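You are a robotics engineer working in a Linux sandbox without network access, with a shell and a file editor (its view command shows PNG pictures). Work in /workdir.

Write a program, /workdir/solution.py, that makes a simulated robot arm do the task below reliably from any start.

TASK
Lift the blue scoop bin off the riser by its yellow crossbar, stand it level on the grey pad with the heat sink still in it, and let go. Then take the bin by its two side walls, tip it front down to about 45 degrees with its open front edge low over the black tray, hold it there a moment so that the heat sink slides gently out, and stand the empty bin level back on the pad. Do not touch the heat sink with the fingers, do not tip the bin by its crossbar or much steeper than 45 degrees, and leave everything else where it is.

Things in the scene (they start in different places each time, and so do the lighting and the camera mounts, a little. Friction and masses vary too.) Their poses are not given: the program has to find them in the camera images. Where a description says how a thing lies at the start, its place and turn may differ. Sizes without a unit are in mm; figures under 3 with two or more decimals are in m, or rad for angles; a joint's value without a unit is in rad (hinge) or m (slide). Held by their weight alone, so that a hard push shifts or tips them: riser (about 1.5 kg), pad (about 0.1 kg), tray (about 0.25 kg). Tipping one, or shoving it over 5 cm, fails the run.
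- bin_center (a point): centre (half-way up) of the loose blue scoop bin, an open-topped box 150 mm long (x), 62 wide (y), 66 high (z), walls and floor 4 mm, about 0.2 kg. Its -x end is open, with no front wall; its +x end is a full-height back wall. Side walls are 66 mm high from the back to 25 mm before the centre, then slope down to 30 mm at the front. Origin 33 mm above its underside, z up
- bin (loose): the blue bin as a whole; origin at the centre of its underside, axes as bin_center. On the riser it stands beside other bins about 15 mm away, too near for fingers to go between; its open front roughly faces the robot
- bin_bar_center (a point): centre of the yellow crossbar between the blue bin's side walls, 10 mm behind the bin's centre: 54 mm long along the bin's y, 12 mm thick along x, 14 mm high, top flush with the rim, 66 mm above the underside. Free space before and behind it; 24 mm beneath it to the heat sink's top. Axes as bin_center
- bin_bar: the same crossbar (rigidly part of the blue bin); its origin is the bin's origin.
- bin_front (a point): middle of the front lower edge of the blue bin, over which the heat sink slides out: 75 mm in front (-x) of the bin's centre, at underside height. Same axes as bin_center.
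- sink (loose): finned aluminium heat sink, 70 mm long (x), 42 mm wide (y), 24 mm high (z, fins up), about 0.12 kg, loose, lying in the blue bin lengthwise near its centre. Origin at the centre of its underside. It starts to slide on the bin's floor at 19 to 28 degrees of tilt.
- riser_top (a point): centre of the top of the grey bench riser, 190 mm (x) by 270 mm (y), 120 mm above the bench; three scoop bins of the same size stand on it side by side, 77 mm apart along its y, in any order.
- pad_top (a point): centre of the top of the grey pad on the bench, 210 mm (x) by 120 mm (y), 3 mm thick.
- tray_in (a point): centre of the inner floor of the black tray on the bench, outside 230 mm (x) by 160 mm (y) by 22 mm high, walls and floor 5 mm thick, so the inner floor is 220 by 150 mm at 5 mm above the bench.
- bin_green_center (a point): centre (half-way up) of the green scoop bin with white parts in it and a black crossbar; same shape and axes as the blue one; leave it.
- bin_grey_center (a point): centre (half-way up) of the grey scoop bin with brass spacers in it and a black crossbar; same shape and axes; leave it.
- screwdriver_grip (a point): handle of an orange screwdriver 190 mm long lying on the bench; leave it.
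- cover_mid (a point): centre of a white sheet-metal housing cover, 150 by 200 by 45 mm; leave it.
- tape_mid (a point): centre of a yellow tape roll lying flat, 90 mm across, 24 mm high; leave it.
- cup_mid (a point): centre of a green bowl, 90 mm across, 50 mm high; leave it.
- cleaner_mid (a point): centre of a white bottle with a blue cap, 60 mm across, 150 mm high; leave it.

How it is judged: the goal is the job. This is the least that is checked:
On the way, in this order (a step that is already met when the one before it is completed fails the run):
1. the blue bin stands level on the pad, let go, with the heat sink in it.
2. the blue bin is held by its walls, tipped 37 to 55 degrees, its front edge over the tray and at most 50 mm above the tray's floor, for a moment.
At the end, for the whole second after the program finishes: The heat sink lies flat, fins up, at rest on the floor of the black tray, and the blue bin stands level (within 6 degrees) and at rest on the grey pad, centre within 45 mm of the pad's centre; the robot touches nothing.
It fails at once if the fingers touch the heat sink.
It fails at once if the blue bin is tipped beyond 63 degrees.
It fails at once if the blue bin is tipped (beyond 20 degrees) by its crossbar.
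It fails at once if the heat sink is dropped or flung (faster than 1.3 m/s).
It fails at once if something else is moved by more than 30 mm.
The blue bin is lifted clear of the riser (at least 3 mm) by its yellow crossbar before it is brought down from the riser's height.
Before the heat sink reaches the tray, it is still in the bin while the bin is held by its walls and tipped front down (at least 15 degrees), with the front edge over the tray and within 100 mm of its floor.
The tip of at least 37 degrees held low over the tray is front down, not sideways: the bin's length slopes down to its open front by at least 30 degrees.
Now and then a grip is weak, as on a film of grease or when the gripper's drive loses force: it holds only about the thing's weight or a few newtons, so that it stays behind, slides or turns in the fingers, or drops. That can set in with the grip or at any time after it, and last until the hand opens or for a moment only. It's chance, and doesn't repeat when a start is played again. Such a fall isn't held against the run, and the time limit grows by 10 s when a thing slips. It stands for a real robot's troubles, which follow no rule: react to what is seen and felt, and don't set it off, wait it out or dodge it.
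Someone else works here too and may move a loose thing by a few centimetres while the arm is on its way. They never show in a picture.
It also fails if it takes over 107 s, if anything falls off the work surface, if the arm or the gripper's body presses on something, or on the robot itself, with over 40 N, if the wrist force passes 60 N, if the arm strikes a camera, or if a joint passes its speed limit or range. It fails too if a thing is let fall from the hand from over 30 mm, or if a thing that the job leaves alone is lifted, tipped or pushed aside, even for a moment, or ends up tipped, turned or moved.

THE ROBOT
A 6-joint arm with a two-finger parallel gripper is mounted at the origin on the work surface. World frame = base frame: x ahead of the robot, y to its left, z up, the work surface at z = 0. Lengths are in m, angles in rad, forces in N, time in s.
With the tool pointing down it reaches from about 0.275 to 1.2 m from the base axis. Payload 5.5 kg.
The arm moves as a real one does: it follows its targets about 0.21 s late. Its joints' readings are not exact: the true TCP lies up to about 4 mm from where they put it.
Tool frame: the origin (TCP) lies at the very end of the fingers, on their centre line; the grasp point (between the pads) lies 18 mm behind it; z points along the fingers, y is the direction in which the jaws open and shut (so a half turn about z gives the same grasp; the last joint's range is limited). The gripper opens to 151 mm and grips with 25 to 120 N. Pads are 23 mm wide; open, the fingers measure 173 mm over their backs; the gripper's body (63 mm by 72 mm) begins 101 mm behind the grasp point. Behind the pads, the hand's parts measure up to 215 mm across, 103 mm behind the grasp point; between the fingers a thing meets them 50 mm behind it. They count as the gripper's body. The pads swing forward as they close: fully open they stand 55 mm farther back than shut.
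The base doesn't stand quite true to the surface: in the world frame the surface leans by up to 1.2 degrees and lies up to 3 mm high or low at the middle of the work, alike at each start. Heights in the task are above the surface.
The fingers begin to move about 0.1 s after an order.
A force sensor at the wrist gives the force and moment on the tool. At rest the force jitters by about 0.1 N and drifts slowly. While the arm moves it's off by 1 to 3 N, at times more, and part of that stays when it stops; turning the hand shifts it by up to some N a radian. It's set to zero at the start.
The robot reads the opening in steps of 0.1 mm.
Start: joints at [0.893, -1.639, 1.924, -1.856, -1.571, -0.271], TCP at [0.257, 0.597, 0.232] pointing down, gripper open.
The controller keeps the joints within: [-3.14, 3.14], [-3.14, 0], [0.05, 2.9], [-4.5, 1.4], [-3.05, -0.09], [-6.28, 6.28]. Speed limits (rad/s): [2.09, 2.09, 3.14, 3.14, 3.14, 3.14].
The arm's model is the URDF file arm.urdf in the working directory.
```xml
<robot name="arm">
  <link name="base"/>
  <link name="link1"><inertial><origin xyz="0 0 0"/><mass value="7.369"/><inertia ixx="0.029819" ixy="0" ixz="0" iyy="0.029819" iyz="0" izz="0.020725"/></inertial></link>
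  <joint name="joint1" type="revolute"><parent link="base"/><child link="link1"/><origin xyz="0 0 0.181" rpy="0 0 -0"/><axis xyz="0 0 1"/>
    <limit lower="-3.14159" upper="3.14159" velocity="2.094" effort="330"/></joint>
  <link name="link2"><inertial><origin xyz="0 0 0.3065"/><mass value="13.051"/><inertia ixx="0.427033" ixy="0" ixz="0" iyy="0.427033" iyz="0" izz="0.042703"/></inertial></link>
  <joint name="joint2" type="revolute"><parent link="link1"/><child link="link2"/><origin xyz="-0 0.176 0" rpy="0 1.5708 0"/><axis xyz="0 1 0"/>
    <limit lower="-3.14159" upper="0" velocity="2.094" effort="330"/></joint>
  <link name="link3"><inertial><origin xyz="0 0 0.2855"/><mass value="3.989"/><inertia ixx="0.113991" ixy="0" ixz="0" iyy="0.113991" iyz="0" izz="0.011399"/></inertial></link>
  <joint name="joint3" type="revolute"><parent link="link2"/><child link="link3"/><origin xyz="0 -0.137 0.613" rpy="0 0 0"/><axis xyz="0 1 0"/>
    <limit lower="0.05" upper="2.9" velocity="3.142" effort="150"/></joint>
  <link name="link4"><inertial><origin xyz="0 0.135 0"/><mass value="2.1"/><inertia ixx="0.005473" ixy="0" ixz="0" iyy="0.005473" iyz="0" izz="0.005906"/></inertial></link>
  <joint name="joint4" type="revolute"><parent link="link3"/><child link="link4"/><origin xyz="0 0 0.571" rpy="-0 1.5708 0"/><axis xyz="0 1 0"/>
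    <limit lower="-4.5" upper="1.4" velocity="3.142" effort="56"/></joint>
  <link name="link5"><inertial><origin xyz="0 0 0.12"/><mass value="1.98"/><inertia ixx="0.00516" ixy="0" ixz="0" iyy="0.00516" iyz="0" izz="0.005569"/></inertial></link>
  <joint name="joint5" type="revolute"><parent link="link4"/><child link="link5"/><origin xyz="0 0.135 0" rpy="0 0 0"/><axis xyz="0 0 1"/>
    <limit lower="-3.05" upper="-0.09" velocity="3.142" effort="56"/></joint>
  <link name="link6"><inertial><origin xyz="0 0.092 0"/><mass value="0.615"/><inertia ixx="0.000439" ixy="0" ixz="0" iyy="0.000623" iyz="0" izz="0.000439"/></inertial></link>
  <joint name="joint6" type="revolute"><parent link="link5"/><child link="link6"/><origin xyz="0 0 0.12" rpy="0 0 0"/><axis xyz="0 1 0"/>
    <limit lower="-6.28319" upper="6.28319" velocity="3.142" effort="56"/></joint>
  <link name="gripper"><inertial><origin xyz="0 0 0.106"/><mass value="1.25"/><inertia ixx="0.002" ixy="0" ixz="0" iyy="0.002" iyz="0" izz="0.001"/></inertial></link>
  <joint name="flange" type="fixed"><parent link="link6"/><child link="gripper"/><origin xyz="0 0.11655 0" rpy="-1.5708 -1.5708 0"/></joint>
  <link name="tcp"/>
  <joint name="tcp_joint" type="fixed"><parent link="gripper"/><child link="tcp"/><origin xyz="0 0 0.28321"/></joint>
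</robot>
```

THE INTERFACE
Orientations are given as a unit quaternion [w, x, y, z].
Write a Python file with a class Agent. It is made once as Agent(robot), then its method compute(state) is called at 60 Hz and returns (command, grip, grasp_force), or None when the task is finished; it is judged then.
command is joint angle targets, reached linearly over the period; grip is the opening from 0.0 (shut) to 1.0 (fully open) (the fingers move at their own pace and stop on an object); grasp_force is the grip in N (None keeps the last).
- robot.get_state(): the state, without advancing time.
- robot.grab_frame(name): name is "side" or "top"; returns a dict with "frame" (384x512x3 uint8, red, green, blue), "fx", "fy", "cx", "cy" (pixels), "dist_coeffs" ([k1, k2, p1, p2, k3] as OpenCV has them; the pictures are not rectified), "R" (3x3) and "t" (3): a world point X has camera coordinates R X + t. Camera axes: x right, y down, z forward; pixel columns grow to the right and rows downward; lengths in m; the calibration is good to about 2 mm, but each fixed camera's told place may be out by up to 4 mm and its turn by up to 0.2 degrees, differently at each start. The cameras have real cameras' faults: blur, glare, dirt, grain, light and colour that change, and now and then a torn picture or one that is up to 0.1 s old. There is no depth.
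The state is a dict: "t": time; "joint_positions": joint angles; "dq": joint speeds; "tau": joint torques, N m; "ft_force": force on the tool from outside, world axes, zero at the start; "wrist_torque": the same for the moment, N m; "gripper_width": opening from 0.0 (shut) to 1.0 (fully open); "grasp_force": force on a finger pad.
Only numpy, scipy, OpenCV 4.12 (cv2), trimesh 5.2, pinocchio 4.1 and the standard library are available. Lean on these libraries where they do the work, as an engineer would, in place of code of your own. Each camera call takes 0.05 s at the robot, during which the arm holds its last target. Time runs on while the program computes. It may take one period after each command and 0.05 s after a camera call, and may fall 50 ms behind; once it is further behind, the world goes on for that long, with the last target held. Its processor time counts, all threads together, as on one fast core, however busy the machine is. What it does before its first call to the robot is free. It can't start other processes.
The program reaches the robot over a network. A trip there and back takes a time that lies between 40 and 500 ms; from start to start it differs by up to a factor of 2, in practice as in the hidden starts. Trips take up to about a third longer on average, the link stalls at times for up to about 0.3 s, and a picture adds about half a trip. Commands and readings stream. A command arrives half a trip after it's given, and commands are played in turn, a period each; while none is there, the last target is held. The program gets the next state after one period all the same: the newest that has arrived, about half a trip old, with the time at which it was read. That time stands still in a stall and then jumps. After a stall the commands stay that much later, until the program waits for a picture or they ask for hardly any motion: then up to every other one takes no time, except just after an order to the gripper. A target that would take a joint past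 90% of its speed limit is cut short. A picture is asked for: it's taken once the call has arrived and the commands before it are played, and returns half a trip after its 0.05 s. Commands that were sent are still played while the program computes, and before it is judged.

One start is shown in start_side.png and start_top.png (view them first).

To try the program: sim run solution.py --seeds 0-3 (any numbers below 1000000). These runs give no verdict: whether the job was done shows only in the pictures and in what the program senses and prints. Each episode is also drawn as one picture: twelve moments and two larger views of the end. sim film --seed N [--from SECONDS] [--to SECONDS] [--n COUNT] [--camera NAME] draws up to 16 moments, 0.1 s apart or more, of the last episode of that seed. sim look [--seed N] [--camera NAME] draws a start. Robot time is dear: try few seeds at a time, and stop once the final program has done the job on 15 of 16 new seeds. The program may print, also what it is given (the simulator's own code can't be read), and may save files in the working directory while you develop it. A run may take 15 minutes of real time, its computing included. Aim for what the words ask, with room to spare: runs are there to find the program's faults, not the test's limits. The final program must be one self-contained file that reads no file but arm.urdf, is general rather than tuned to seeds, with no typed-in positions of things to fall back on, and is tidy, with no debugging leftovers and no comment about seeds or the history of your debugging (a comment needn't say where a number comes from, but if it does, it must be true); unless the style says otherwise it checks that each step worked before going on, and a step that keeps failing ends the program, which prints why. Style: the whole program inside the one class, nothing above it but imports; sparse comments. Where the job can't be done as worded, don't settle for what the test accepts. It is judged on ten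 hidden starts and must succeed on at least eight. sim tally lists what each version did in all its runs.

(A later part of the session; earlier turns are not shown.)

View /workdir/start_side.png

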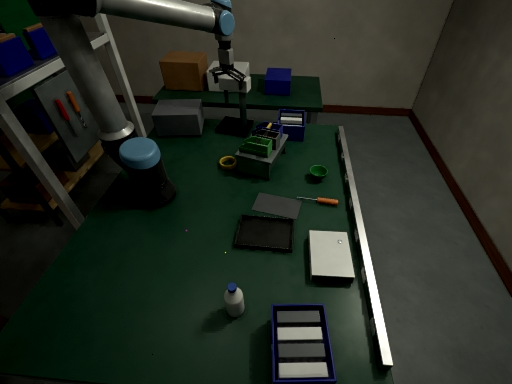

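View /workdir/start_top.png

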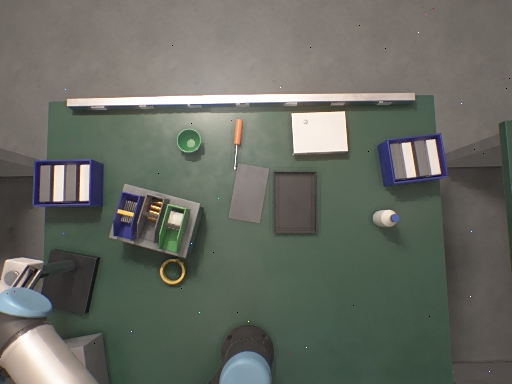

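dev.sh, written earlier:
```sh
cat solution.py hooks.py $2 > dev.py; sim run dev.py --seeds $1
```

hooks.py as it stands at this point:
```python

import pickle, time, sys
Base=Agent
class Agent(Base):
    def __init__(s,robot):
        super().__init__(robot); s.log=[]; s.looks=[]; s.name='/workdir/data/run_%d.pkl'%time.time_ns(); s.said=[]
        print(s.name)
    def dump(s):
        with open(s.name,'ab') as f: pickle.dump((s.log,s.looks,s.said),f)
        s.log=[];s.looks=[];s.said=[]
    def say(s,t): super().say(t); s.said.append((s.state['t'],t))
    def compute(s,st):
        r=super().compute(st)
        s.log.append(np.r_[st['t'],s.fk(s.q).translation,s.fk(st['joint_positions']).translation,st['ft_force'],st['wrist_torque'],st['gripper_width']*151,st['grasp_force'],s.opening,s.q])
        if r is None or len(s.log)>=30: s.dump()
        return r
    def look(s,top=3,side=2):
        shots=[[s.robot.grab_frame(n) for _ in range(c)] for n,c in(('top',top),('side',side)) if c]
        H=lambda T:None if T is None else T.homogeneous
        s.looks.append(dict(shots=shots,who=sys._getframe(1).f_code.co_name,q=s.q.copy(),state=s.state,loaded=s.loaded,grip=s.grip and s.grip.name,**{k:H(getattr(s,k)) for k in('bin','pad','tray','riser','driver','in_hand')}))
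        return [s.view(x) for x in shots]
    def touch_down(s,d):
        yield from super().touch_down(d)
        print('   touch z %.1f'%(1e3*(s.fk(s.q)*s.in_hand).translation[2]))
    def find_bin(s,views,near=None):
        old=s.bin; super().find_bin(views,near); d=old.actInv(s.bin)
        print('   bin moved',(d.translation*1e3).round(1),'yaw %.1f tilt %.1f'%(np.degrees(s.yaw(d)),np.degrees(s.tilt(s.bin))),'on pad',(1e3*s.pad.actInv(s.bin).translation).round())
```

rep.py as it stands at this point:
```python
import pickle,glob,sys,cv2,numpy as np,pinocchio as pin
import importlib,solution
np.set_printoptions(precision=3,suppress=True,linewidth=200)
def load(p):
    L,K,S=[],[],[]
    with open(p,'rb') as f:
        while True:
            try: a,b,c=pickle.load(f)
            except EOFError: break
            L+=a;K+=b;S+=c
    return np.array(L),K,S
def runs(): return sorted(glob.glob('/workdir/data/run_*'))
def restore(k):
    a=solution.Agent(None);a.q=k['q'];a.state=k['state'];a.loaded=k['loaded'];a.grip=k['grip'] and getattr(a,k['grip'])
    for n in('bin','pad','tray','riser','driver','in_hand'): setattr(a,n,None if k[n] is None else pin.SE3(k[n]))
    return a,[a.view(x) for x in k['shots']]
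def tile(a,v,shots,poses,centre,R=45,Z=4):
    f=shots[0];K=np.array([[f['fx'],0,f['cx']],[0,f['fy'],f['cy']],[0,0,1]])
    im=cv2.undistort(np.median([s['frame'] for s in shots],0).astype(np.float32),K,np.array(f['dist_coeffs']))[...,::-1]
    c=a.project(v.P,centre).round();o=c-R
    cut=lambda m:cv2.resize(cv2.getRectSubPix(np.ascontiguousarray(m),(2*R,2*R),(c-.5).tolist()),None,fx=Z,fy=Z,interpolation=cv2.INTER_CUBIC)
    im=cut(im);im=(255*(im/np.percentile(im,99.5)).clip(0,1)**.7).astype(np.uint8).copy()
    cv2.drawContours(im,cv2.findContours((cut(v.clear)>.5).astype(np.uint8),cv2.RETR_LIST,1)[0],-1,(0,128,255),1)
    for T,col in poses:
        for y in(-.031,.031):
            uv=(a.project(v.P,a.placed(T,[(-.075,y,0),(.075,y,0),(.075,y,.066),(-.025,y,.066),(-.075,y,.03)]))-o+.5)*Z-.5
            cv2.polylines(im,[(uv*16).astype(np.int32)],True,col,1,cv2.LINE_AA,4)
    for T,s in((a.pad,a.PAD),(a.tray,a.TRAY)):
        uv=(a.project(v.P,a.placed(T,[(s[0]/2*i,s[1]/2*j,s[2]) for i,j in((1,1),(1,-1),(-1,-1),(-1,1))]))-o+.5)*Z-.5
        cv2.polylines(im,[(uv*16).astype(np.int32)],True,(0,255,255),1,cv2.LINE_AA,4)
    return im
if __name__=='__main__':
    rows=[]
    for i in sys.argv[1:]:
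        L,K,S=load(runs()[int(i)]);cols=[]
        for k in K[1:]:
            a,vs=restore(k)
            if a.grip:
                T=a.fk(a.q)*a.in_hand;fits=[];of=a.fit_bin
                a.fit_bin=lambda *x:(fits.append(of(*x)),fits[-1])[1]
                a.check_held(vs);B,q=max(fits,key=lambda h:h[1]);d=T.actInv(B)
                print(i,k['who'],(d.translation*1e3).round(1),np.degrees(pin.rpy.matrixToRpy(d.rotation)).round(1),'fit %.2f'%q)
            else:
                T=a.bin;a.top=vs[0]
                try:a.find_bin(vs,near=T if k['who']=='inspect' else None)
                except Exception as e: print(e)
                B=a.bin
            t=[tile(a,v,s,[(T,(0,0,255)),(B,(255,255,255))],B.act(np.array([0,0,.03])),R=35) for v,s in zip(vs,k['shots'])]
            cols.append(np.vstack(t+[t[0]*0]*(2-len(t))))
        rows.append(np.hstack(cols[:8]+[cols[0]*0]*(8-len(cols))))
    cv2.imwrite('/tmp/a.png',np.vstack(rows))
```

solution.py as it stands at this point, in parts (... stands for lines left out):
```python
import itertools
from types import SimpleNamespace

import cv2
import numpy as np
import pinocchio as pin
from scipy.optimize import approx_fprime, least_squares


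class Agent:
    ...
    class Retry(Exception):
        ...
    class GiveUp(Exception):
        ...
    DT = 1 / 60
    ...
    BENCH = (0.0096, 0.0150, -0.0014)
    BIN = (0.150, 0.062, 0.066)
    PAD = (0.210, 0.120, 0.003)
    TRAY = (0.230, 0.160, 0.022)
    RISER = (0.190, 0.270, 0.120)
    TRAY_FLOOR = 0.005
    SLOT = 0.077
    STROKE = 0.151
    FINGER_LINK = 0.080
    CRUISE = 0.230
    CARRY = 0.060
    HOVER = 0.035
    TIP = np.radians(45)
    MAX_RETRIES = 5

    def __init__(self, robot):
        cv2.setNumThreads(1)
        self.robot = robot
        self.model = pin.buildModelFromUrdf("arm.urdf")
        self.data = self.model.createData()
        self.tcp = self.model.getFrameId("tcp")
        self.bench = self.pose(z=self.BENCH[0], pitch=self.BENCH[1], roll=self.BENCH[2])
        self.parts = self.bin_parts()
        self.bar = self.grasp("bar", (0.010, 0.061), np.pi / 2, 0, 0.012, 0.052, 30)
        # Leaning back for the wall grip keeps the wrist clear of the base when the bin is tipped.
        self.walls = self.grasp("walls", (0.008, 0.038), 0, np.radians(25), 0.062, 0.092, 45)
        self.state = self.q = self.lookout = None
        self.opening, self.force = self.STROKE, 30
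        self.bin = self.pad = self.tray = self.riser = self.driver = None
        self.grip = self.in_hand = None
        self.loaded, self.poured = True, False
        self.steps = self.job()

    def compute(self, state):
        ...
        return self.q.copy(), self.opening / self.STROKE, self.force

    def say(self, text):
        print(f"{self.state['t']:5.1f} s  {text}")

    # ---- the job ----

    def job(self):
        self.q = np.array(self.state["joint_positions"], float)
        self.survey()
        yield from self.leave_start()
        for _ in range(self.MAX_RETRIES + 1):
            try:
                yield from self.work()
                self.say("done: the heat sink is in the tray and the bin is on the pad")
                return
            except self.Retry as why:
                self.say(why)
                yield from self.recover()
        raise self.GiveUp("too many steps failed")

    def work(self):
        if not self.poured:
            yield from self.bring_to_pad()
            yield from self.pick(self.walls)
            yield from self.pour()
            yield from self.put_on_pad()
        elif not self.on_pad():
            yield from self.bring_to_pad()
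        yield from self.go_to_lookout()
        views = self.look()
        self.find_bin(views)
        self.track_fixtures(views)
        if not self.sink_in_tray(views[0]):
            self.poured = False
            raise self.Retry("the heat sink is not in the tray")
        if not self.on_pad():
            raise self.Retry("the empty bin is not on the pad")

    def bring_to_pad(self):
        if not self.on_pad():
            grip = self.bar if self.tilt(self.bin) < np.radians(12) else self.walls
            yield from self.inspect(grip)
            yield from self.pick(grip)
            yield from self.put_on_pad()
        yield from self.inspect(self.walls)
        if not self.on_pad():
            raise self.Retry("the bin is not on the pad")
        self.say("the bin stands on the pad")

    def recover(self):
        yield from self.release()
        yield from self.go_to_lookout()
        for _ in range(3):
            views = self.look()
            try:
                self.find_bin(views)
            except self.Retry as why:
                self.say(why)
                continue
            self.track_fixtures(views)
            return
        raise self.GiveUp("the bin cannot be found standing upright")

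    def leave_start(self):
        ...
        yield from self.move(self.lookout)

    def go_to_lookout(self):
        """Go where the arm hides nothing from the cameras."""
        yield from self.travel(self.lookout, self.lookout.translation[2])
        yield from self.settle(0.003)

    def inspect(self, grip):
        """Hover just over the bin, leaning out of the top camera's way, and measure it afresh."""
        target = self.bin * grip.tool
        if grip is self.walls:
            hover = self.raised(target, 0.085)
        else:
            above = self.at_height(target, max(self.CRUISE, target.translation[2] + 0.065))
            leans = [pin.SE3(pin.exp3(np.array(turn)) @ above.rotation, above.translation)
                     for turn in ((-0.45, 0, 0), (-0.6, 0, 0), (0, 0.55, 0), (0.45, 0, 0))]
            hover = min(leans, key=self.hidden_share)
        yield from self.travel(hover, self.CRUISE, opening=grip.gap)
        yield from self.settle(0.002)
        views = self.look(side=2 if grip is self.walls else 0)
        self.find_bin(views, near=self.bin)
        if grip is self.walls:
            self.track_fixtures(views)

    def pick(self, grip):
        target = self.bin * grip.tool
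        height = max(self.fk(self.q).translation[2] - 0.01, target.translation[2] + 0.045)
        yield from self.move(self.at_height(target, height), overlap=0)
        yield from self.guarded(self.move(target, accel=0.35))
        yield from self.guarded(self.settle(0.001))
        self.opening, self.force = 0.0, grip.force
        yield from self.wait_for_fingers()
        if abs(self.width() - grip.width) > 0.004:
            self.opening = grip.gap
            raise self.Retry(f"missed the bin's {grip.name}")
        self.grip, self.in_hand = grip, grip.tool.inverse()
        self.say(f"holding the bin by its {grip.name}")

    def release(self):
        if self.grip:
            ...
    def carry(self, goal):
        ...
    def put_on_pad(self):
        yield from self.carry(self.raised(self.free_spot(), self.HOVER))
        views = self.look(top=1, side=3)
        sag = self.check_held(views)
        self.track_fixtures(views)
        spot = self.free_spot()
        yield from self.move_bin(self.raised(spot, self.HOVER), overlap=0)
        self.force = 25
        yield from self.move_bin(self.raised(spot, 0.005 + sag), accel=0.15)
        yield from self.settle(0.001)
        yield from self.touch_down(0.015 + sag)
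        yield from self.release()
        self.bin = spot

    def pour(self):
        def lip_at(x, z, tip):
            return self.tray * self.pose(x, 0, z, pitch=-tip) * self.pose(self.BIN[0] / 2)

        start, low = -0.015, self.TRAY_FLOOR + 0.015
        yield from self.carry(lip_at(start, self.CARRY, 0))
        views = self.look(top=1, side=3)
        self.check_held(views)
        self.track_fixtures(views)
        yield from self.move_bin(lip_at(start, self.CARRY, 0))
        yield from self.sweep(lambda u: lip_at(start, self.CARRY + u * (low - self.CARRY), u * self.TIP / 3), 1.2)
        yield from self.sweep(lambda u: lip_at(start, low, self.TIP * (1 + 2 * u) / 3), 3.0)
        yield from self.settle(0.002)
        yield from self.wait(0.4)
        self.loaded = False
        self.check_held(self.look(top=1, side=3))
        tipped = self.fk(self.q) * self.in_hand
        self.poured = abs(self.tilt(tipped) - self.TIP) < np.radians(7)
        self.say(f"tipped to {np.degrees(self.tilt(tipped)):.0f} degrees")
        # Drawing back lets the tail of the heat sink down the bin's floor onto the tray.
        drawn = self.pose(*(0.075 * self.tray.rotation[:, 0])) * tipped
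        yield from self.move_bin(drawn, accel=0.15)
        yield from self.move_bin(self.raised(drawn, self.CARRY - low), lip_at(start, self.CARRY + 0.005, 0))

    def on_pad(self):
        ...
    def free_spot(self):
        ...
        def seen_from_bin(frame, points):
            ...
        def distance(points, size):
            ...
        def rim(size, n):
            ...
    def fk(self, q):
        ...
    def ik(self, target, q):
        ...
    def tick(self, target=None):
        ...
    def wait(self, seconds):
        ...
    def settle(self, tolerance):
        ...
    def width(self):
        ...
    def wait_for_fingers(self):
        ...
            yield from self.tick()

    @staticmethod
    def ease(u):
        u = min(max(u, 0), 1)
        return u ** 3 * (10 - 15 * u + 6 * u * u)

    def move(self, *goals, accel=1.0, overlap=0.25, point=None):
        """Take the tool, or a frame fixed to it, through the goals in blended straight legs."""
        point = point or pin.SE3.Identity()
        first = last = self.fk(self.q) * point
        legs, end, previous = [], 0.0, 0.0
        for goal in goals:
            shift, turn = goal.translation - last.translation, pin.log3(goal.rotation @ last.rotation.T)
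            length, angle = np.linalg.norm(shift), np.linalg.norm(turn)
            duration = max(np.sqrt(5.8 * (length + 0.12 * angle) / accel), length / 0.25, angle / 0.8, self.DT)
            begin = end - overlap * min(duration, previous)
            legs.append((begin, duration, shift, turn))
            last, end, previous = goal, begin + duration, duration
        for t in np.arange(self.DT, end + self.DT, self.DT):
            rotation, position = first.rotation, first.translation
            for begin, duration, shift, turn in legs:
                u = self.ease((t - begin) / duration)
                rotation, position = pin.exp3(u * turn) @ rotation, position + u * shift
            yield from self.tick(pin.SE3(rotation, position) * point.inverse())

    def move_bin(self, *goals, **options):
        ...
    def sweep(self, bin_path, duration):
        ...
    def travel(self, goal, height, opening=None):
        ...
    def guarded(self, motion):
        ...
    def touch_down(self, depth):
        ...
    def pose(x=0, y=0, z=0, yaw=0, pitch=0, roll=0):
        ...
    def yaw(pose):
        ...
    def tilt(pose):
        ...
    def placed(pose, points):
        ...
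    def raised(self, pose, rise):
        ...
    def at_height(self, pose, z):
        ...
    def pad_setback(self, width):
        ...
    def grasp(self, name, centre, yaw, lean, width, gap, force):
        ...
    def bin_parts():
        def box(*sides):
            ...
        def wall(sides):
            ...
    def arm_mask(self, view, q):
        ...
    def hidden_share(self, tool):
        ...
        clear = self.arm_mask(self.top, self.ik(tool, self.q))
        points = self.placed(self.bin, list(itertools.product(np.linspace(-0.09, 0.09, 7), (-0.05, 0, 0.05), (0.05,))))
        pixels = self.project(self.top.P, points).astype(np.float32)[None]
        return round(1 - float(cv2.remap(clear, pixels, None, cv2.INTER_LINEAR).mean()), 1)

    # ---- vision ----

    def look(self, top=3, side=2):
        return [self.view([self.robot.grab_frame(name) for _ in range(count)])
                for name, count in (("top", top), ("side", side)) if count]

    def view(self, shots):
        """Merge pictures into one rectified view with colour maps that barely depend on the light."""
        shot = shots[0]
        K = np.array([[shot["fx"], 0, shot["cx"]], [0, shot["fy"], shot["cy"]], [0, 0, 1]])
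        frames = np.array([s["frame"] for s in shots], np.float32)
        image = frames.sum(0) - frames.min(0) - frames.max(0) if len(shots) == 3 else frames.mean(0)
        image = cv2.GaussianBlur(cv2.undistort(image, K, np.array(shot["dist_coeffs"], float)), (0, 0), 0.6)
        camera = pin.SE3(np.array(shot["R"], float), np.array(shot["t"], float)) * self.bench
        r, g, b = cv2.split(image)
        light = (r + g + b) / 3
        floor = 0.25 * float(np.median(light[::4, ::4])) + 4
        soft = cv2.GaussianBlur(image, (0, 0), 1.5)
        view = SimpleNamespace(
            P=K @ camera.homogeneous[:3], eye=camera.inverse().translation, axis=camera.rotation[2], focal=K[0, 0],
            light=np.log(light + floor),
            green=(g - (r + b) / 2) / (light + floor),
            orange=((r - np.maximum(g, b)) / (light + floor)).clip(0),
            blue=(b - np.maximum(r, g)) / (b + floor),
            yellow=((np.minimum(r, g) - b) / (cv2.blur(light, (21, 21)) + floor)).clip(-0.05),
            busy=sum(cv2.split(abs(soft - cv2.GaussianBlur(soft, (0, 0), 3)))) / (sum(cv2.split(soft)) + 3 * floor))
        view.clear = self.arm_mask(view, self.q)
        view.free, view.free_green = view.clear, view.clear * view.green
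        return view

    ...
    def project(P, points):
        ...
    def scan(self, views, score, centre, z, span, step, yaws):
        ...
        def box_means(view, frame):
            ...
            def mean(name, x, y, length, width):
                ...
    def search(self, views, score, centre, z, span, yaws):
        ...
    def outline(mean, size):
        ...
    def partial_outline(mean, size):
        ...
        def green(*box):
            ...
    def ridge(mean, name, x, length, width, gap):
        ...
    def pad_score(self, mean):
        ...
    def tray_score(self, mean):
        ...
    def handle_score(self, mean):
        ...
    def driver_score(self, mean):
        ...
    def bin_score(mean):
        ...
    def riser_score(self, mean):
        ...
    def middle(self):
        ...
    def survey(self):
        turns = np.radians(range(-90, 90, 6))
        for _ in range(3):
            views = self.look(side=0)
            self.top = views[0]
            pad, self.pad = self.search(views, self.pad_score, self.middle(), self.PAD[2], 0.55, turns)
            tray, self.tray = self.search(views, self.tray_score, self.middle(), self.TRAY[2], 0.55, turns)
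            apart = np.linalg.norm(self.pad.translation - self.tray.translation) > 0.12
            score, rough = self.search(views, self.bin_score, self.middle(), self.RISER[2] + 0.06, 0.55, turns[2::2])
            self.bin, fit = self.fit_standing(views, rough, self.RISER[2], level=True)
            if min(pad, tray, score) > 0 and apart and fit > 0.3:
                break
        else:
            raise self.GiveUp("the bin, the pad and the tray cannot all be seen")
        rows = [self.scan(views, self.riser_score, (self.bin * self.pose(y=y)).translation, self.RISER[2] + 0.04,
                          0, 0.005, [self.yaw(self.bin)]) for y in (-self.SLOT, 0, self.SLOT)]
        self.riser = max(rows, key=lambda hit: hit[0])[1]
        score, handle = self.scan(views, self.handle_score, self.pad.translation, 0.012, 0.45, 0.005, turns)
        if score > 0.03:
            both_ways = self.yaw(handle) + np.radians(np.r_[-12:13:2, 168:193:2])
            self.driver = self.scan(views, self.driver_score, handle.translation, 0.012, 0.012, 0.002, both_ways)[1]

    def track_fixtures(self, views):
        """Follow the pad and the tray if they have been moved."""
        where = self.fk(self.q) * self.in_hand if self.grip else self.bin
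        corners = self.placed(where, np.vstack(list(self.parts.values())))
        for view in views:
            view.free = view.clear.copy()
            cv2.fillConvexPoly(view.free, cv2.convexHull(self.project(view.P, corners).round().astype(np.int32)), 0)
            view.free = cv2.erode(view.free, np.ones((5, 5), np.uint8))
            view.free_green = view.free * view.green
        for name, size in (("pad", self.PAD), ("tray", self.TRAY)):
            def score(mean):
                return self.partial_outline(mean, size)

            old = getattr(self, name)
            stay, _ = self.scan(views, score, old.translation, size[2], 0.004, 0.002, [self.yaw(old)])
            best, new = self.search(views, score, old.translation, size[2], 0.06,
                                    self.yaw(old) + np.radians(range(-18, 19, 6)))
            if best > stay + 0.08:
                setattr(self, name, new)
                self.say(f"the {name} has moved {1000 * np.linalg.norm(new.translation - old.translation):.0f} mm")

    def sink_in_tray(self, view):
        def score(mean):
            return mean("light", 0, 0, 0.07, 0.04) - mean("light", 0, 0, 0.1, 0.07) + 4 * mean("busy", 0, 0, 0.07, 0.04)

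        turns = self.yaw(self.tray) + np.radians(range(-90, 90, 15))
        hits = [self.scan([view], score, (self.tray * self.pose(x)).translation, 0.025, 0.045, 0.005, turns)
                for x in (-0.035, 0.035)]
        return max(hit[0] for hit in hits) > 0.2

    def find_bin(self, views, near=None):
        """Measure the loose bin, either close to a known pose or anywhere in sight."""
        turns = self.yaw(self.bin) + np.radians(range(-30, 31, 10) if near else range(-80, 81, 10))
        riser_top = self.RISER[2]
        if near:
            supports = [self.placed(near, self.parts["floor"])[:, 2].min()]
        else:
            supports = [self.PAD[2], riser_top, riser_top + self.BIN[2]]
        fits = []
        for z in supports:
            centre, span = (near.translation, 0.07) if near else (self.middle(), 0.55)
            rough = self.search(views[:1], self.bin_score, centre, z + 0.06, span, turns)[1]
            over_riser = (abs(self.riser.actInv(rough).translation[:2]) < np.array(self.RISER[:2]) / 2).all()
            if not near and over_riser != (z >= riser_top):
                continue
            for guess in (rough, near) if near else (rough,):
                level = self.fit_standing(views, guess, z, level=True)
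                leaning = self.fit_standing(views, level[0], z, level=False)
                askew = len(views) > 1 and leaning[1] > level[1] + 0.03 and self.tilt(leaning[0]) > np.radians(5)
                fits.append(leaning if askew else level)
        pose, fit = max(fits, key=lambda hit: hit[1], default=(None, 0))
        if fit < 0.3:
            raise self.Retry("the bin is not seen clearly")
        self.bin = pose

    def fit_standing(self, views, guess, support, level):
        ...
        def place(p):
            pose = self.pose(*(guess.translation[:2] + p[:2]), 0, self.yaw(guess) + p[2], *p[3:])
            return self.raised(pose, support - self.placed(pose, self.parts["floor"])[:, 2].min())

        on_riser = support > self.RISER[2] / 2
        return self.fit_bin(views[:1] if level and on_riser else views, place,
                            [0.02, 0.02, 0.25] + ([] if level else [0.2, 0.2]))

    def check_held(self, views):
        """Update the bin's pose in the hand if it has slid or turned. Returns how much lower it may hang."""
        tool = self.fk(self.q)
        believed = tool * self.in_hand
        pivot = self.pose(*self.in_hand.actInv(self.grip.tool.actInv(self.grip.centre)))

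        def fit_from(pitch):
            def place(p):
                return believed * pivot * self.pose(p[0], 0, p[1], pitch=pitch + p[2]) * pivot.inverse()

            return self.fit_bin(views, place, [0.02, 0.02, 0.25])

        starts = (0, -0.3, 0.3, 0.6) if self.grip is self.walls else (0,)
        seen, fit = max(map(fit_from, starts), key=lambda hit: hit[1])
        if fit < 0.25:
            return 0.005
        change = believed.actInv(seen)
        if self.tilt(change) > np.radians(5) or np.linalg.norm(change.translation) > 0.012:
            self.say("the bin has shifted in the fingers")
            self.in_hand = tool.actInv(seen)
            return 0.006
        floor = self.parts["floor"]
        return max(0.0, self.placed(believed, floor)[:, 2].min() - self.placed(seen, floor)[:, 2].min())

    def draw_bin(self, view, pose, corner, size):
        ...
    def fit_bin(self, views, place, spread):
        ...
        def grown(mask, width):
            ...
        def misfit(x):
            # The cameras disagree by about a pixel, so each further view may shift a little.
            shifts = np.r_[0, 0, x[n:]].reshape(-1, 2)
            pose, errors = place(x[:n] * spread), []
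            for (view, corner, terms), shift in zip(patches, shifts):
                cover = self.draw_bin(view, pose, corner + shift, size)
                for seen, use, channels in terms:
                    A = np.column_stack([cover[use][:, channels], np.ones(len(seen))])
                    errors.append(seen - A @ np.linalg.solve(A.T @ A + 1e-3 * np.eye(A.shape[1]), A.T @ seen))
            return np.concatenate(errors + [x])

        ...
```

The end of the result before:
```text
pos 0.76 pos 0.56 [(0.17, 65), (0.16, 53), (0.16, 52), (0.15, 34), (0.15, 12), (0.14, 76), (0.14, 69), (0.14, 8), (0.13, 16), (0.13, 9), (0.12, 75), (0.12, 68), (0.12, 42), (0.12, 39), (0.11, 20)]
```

```bash
cd /workdir; cat > ed.py <<'E'
s=open('solution.py').read()
def rep(a,b):
    global s
    assert s.count(a)==1,(s.count(a),a); s=s.replace(a,b)
def meth(name,new):
    global s
    import re
    m=re.search(r'    def %s\(.*?(?=\n\n    (def |@|# ----)|\Z)'%name,s,re.S); s=s[:m.start()]+new.strip('\n')+s[m.end():]
def save(): open('solution.py','w').write(s.rstrip('\n')+'\n')
E
python - <<'E'
from ed import *
rep("        self.loaded, self.poured = True, False\n","        self.loaded, self.tipped, self.poured = True, False, False\n        self.top = self.empty_tray = None\n        self.side_shift = np.zeros(2)\n")
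meth('job','''
    def job(self):
        self.q = np.array(self.state["joint_positions"], float)
        self.survey()
        yield from self.leave_start()
        for attempt in range(self.MAX_RETRIES + 1):
            try:
                if attempt:
                    yield from self.release()
                    yield from self.take_stock()
                yield from self.work()
                self.say("done: the heat sink is in the tray and the bin is on the pad")
                return
            except self.Retry as why:
                self.say(why)
        raise self.GiveUp("too many steps failed")
''')
meth('work','''
    def work(self):
        if not self.on_pad():
            grip = self.bar if self.tilt(self.bin) < np.radians(12) else self.walls
            yield from self.inspect(grip)
            yield from self.pick(grip)
            yield from self.put_on_pad()
            if self.tipped:
                yield from self.take_stock()
        if not self.poured:
            yield from self.inspect(self.walls)
            if not self.on_pad():
                raise self.Retry("the bin is not on the pad")
            yield from self.pick(self.walls)
            yield from self.pour()
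            yield from self.put_on_pad()
            yield from self.take_stock()
        if not self.poured:
            raise self.Retry("the bin has not been tipped out")
        if not self.on_pad():
            raise self.Retry("the empty bin is not on the pad")
        if not self.sink_in_tray():
            raise self.GiveUp("the heat sink is seen neither in the bin nor in the tray")
''')
meth('bring_to_pad','''
    def take_stock(self):
        """Stand back where the arm hides nothing and find out where everything is."""
        yield from self.travel(self.lookout)
        yield from self.settle(0.003)
        views = self.look()
        self.top = views[0]
        self.find_bin(views)
        self.track_fixtures(views)
        self.loaded = self.sink_in_bin()
        if self.tipped and self.on_pad() and self.sink_in_tray():
            self.loaded = False
        self.poured = self.poured and not self.loaded
''')
import ed,re
for n in('recover','go_to_lookout'):
    meth(n,'@@'); rep('@@\n\n','')
meth('inspect','''
    def inspect(self, grip):
        """Hover just over the bin, leaning out of the top camera's way, and measure it afresh."""
        target = self.bin * grip.tool
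        if grip is self.walls:
            above, turns = self.raised(target, 0.12), ((0, 0.2, 0), (0.35, 0.2, 0))
        else:
            above = self.at_height(target, max(self.CRUISE, target.translation[2] + 0.065))
            turns = ((-0.45, 0, 0), (-0.6, 0, 0), (0, 0.55, 0), (0.45, 0, 0))
        leans = [pin.SE3(pin.exp3(np.array(turn, float)) @ above.rotation, above.translation) for turn in turns]
        yield from self.travel(min(leans, key=self.hidden_share), opening=grip.gap)
        yield from self.settle(0.002)
        views = self.look(side=2 if grip is self.walls else 0)
        self.find_bin(views, near=self.bin)
        if grip is self.walls:
            self.track_fixtures(views)
''')
meth('travel','''
    def travel(self, goal, opening=None):
        """Move the empty hand up to a safe height, across, and down to the goal."""
        here = self.fk(self.q)
        stays = np.linalg.norm((goal.translation - here.translation)[:2]) < 0.04
        height = 0.15 if stays else self.CRUISE
        if here.translation[2] < height - 0.005:
            yield from self.move(self.at_height(here, height))
        self.opening = opening or self.opening
        yield from self.move(self.at_height(goal, max(height, goal.translation[2])), goal)
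''')
rep("""        height = max(self.fk(self.q).translation[2] - 0.01, target.translation[2] + 0.045)
        yield from self.move(self.at_height(target, height), overlap=0)
""","""        yield from self.move(self.raised(target, 0.05 if grip is self.bar else 0.08))
""")
rep("""        self.say(f"holding the bin by its {grip.name}")
""","""        self.say(f"holding the bin by its {grip.name}")
        if grip is self.walls:
            self.align_side_to_hand(*self.look(top=0, side=3))
""")
rep("""        views = self.look(top=1, side=3)
        sag = self.check_held(views)
""","""        views = self.look(top=0, side=3)
        sag = self.check_held(views[-1])
""")
rep("self.raised(spot, self.HOVER), overlap=0)","self.raised(spot, self.HOVER))")
rep("start, low = -0.015, self.TRAY_FLOOR + 0.015","start, low = 0.005, self.TRAY_FLOOR + (0.014 if self.loaded else 0.036)")
rep("        self.check_held(views)\n","        self.check_held(views[-1])\n")
rep("        yield from self.sweep(lambda u: lip_at(start, self.CARRY + u","        self.tipped = True\n        yield from self.sweep(lambda u: lip_at(start, self.CARRY + u")
rep("self.check_held(self.look(top=1, side=3))","self.check_held(*self.look(top=0, side=3))")
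rep("(0.075 * self.tray","(0.07 * self.tray")
rep("def move(self, *goals, accel=1.0, overlap=0.25, point=None)","def move(self, *goals, accel=1.0, point=None)")
rep("end - overlap *","end - 0.25 *")
meth('look','''
    def look(self, top=3, side=2):
        return [self.view([self.robot.grab_frame(name) for _ in range(count)], shift)
                for name, count, shift in (("top", top, (0, 0)), ("side", side, self.side_shift)) if count]
''')
rep("def view(self, shots):","def view(self, shots, shift):")
rep("        r, g, b = cv2.split(image)\n","        K[:2, 2] += shift\n        r, g, b = cv2.split(image)\n")
rep("""            views = self.look(side=0)
            self.top = views[0]
""","""            self.top, side = self.look(side=3)
            views = [self.top]
""")
rep("""        rows = [self.scan(""","""        self.empty_tray = self.tray_contents()
        self.align_side_to_top(side)
        rows = [self.scan(""")
rep('''    def track_fixtures(self''','''    def align_side_to_top(self, side):
        """Shift the side camera's picture so that it agrees with the top one about the pad and the tray."""
        shifts, weights = [], []
        for known, size in ((self.pad, self.PAD), (self.tray, self.TRAY)):
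            score, seen = self.scan([side], partial(self.partial_outline, size=size), known.translation, size[2],
                                    0.024, 0.002, [self.yaw(known)])
            shifts.append(self.project(side.P, seen.translation) - self.project(side.P, known.translation))
            weights.append(max(score, 0.01))
        self.side_shift = np.average(shifts, axis=0, weights=weights)

    def align_side_to_hand(self, side):
        """Shift the side camera's picture so that it shows the freshly gripped bin where the hand has it."""
        known = self.fk(self.q) * self.in_hand
        seen, fit = self.fit_bin([side], lambda p: self.pose(*p) * known, [0.02, 0.02])
        shift = self.project(side.P, seen.translation) - self.project(side.P, known.translation)
        if fit > self.POOR_FIT and np.linalg.norm(shift) < 3:
            self.side_shift = self.side_shift + shift

    def track_fixtures(self''')
rep("import itertools\n","import itertools\nfrom functools import partial\n")
rep("    MAX_RETRIES","    POOR_FIT = 0.3\n    MAX_RETRIES")
rep("fit > 0.3:","fit > self.POOR_FIT:");rep("fit < 0.3:","fit < self.POOR_FIT:");rep("fit < 0.25:","fit < self.POOR_FIT:")
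rep("""            def score(mean):
                return self.partial_outline(mean, size)

            old = getattr(self, name)
            stay, _ = self.scan(views, score, old.translation, size[2], 0.004, 0.002, [self.yaw(old)])
""","""            old, score = getattr(self, name), partial(self.partial_outline, size=size)
            stay = sum(self.scan([view], score, old.translation, size[2], 0.006, 0.002, [self.yaw(old)])[0]
                       for view in views)
""")
meth('sink_in_tray','''
    def sample(self, name, frame, xs, ys, z):
        """One of the top view's maps on a grid of points in a frame."""
        points = self.placed(frame, np.stack(np.meshgrid(xs, ys, z), -1)[:, :, 0])
        pixels = self.project(self.top.P, points).astype(np.float32)
        return cv2.remap(getattr(self.top, name), pixels, None, cv2.INTER_LINEAR)

    def tray_contents(self):
        """How far the brightest patch as wide as the heat sink stands out from the tray's floor."""
        light = self.sample("light", self.tray, np.arange(-0.102, 0.103, 0.003), np.arange(-0.066, 0.067, 0.003), 0.02)
        bumps = cv2.morphologyEx(cv2.blur(light, (3, 3)), cv2.MORPH_TOPHAT, np.ones((31, 31), np.uint8))
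        return cv2.blur(bumps, (12, 12))[5:-5, 5:-5].max()

    def sink_in_tray(self):
        return self.tray_contents() > self.empty_tray + 0.1

    def sink_in_bin(self):
        """The bar alone hides little of the bin's blue floor; with the heat sink about half is hidden."""
        blue = self.sample("blue", self.bin, np.arange(-0.069, 0.067, 0.003), np.arange(-0.009, 0.01, 0.003), 0.025)
        along = blue.mean(0)
        return np.mean(along < 0.5 * np.percentile(along, 85)) > 0.3
''')
rep("def check_held(self, views):","def check_held(self, side):")
rep("return self.fit_bin(views, place, [0.02, 0.02, 0.25])","return self.fit_bin([side], place, [0.02, 0.02, 0.25])")
rep("errors + [x])","errors + [x[:n], 4 * x[n:]])")
rep("# The cameras disagree by about a pixel, so each further view may shift a little.","# The cameras never quite agree, so a second view may shift a little.")
save()
h=open('hooks.py').read()
h=h.replace("return [s.view(x) for x in shots]","s.looks[-1]['shifts']=[sh for c,sh in((top,(0,0)),(side,s.side_shift)) if c]\n        return [s.view(x,sh) for x,sh in zip(shots,s.looks[-1]['shifts'])]")
h+='''    def align_side_to_hand(s,v):
        o=s.side_shift; super().align_side_to_hand(v); print('   side shift',o.round(1),s.side_shift.round(1))
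    def take_stock(s):
        yield from super().take_stock(); print('   tray %.2f/%.2f in bin %s'%(s.tray_contents(),s.empty_tray,s.sink_in_bin()))
'''
open('hooks.py','w').write(h)
r=open('rep.py').read()
r=r.replace("[a.view(x) for x in k['shots']]","[a.view(x,sh) for x,sh in zip(k['shots'],k.get('shifts',[(0,0)]*2))]").replace("a.check_held(vs)","a.check_held(vs[-1])").replace("for k in K[1:]:","for k in K[1:]:\n            if k['who']=='pick': continue").replace("np.vstack(t+[t[0]*0]*(2-len(t)))","np.vstack(t+[t[0]*0]*(2-len(t)))")
open('rep.py','w').write(r)
E
sh dev.sh 6,9,11,75 2>&1 || true
```

```text
seed 6: stopped at 48.11 s: the force at the wrist passed 60 N (48.11 s, 0.84 s of it while the program computed)
  peaks (forces smoothed over 0.04 s; joint_speed as a share of its limit): {'wrist_N': 61.07, 'joint_speed': 0.43}
  printed:
    /workdir/data/run_1799221595277766295.pkl
       bin moved [-0.   1.4  0. ] yaw 2.5 tilt 0.0 on pad [ 98. 368. 120.]
      8.8 s  holding the bin by its bar
     12.0 s  the bin has shifted in the fingers
       touch z 13.7
       bin moved [ 5.7 -4.6  0. ] yaw -0.7 tilt 0.0 on pad [ 6. -5.  3.]
     29.2 s  holding the bin by its walls
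       side shift [1.  0.6] [-0.4 -1.3]
     38.8 s  the bin has shifted in the fingers
     38.8 s  tipped to 36 degrees
     45.4 s  the bin has shifted in the fingers
     45.4 s  the pad has moved 19 mm
seed 9: stopped at 30.88 s: the program stopped with an error, or used up its computing time (30.88 s, 0.77 s of it while the program computed)
  peaks (forces smoothed over 0.04 s; joint_speed as a share of its limit): {'wrist_N': 7.53, 'joint_speed': 0.42}; upsets: ['pad was moved 22 mm at 10.9 s']
  printed:
    Traceback (most recent call last):
      File "/workdir/dev.py", line 799, in compute
        r=super().compute(st)
      File "/workdir/dev.py", line 65, in compute
        next(self.steps)
        ~~~~^^^^^^^^^^^^
      File "/workdir/dev.py", line 87, in job
        yield from self.work()
      File "/workdir/dev.py", line 97, in work
        yield from self.inspect(grip)
      File "/workdir/dev.py", line 149, in inspect
        self.find_bin(views, near=self.bin)
        ~~~~~~~~~~~~~^^^^^^^^^^^^^^^^^^^^^^
      File "/workdir/dev.py", line 813, in find_bin
        old=s.bin; super().find_bin(views,near); d=old.actInv(s.bin)
                   ~~~~~~~~~~~~~~~~^^^^^^^^^^^^
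      File "/workdir/dev.py", line 686, in find_bin
        level = self.fit_standing(views, guess, z, level=True)
      File "/workdir/dev.py", line 702, in fit_standing
        return self.fit_bin(views[:1] if level and on_riser else views, place,
               ~~~~~~~~~~~~^^^^^^^^^^^^^^^^^^^^^^^^^^^^^^^^^^^^^^^^^^^^^^^^^^^
      File "/workdir/dev.py", line 760, in fit_bin
        cover = self.draw_bin(view, first, corner, size)
      File "/workdir/dev.py", line 737, in draw_bin
        for name in far + ["sink"] * self.loaded + ["bar"] + near:
                          ~~~~~~~~~^~~~~~~~~~~~~
    TypeError: can't multiply sequence by non-int of type 'numpy.bool'
    /workdir/data/run_1799221595163762333.pkl
       bin moved [-0.2 -0.1  0. ] yaw -0.3 tilt 0.0 on pad [ 70. 215. 120.]
      8.5 s  holding the bin by its bar
       touch z 3.2
       bin moved [ 6.6 -7.6  0. ] yaw -0.1 tilt 0.0 on pad [ 35. -18.   3.]
     20.1 s  the pad has moved 23 mm
     20.1 s  the bin is not on the pad
       bin moved [-0.3  0.2  0. ] yaw -0.4 tilt 0.0 on pad [ 58. -14.   3.]
       tray 0.11/0.07 in bin True
seed 11: ran (52.56 s, 0.97 s of it while the program computed)
  peaks (forces smoothed over 0.04 s; joint_speed as a share of its limit): {'wrist_N': 20.49, 'joint_speed': 0.52}
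  printed:
    /workdir/data/run_1799221595142013678.pkl
       bin moved [-0.1  0.5  0. ] yaw -0.1 tilt 0.0 on pad [-187.  348.  120.]
      8.2 s  holding the bin by its bar
       touch z 3.1
       bin moved [-2.6 -3.4  0. ] yaw -1.0 tilt 0.0 on pad [-3. -3.  3.]
     24.6 s  holding the bin by its walls
       side shift [1.2 0.8] [0.  0.3]
     33.5 s  tipped to 45 degrees
       touch z 3.3
       bin moved [-1.3 -3.2  0. ] yaw 0.0 tilt 0.0 on pad [-1. -3.  3.]
       tray 0.17/0.11 in bin False
     49.6 s  giving up: the heat sink is seen neither in the bin nor in the tray
seed 75: ran (50.08 s, 1.04 s of it while the program computed)
  peaks (forces smoothed over 0.04 s; joint_speed as a share of its limit): {'wrist_N': 12.09, 'joint_speed': 0.47}; upsets: ['pad was moved 33 mm at 9.2 s']
  printed:
    /workdir/data/run_1799221595214779190.pkl
       bin moved [0.1 1.5 0. ] yaw 0.9 tilt 0.0 on pad [-237.  259.  120.]
      7.5 s  holding the bin by its bar
     10.5 s  the pad has moved 34 mm
       touch z 3.1
       bin moved [-3.4 -3.2  0. ] yaw 0.1 tilt 0.0 on pad [-3.  5.  3.]
     23.2 s  holding the bin by its walls
       side shift [1.4 0.7] [1.3 0.1]
     31.8 s  tipped to 45 degrees
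       touch z 3.3
       bin moved [-0.3 -2.2  0. ] yaw 0.2 tilt 0.0 on pad [-0.  6.  3.]
       tray 0.37/0.12 in bin False
     47.5 s  done: the heat sink is in the tray and the bin is on the pad
seed 6 drawn, picture: /workdir/pics/film_15_6.png
seed 9 drawn, picture: /workdir/pics/film_15_9.png
seed 11 drawn, picture: /workdir/pics/film_15_11.png
seed 75 drawn, picture: /workdir/pics/film_15_75.png
4 run
```

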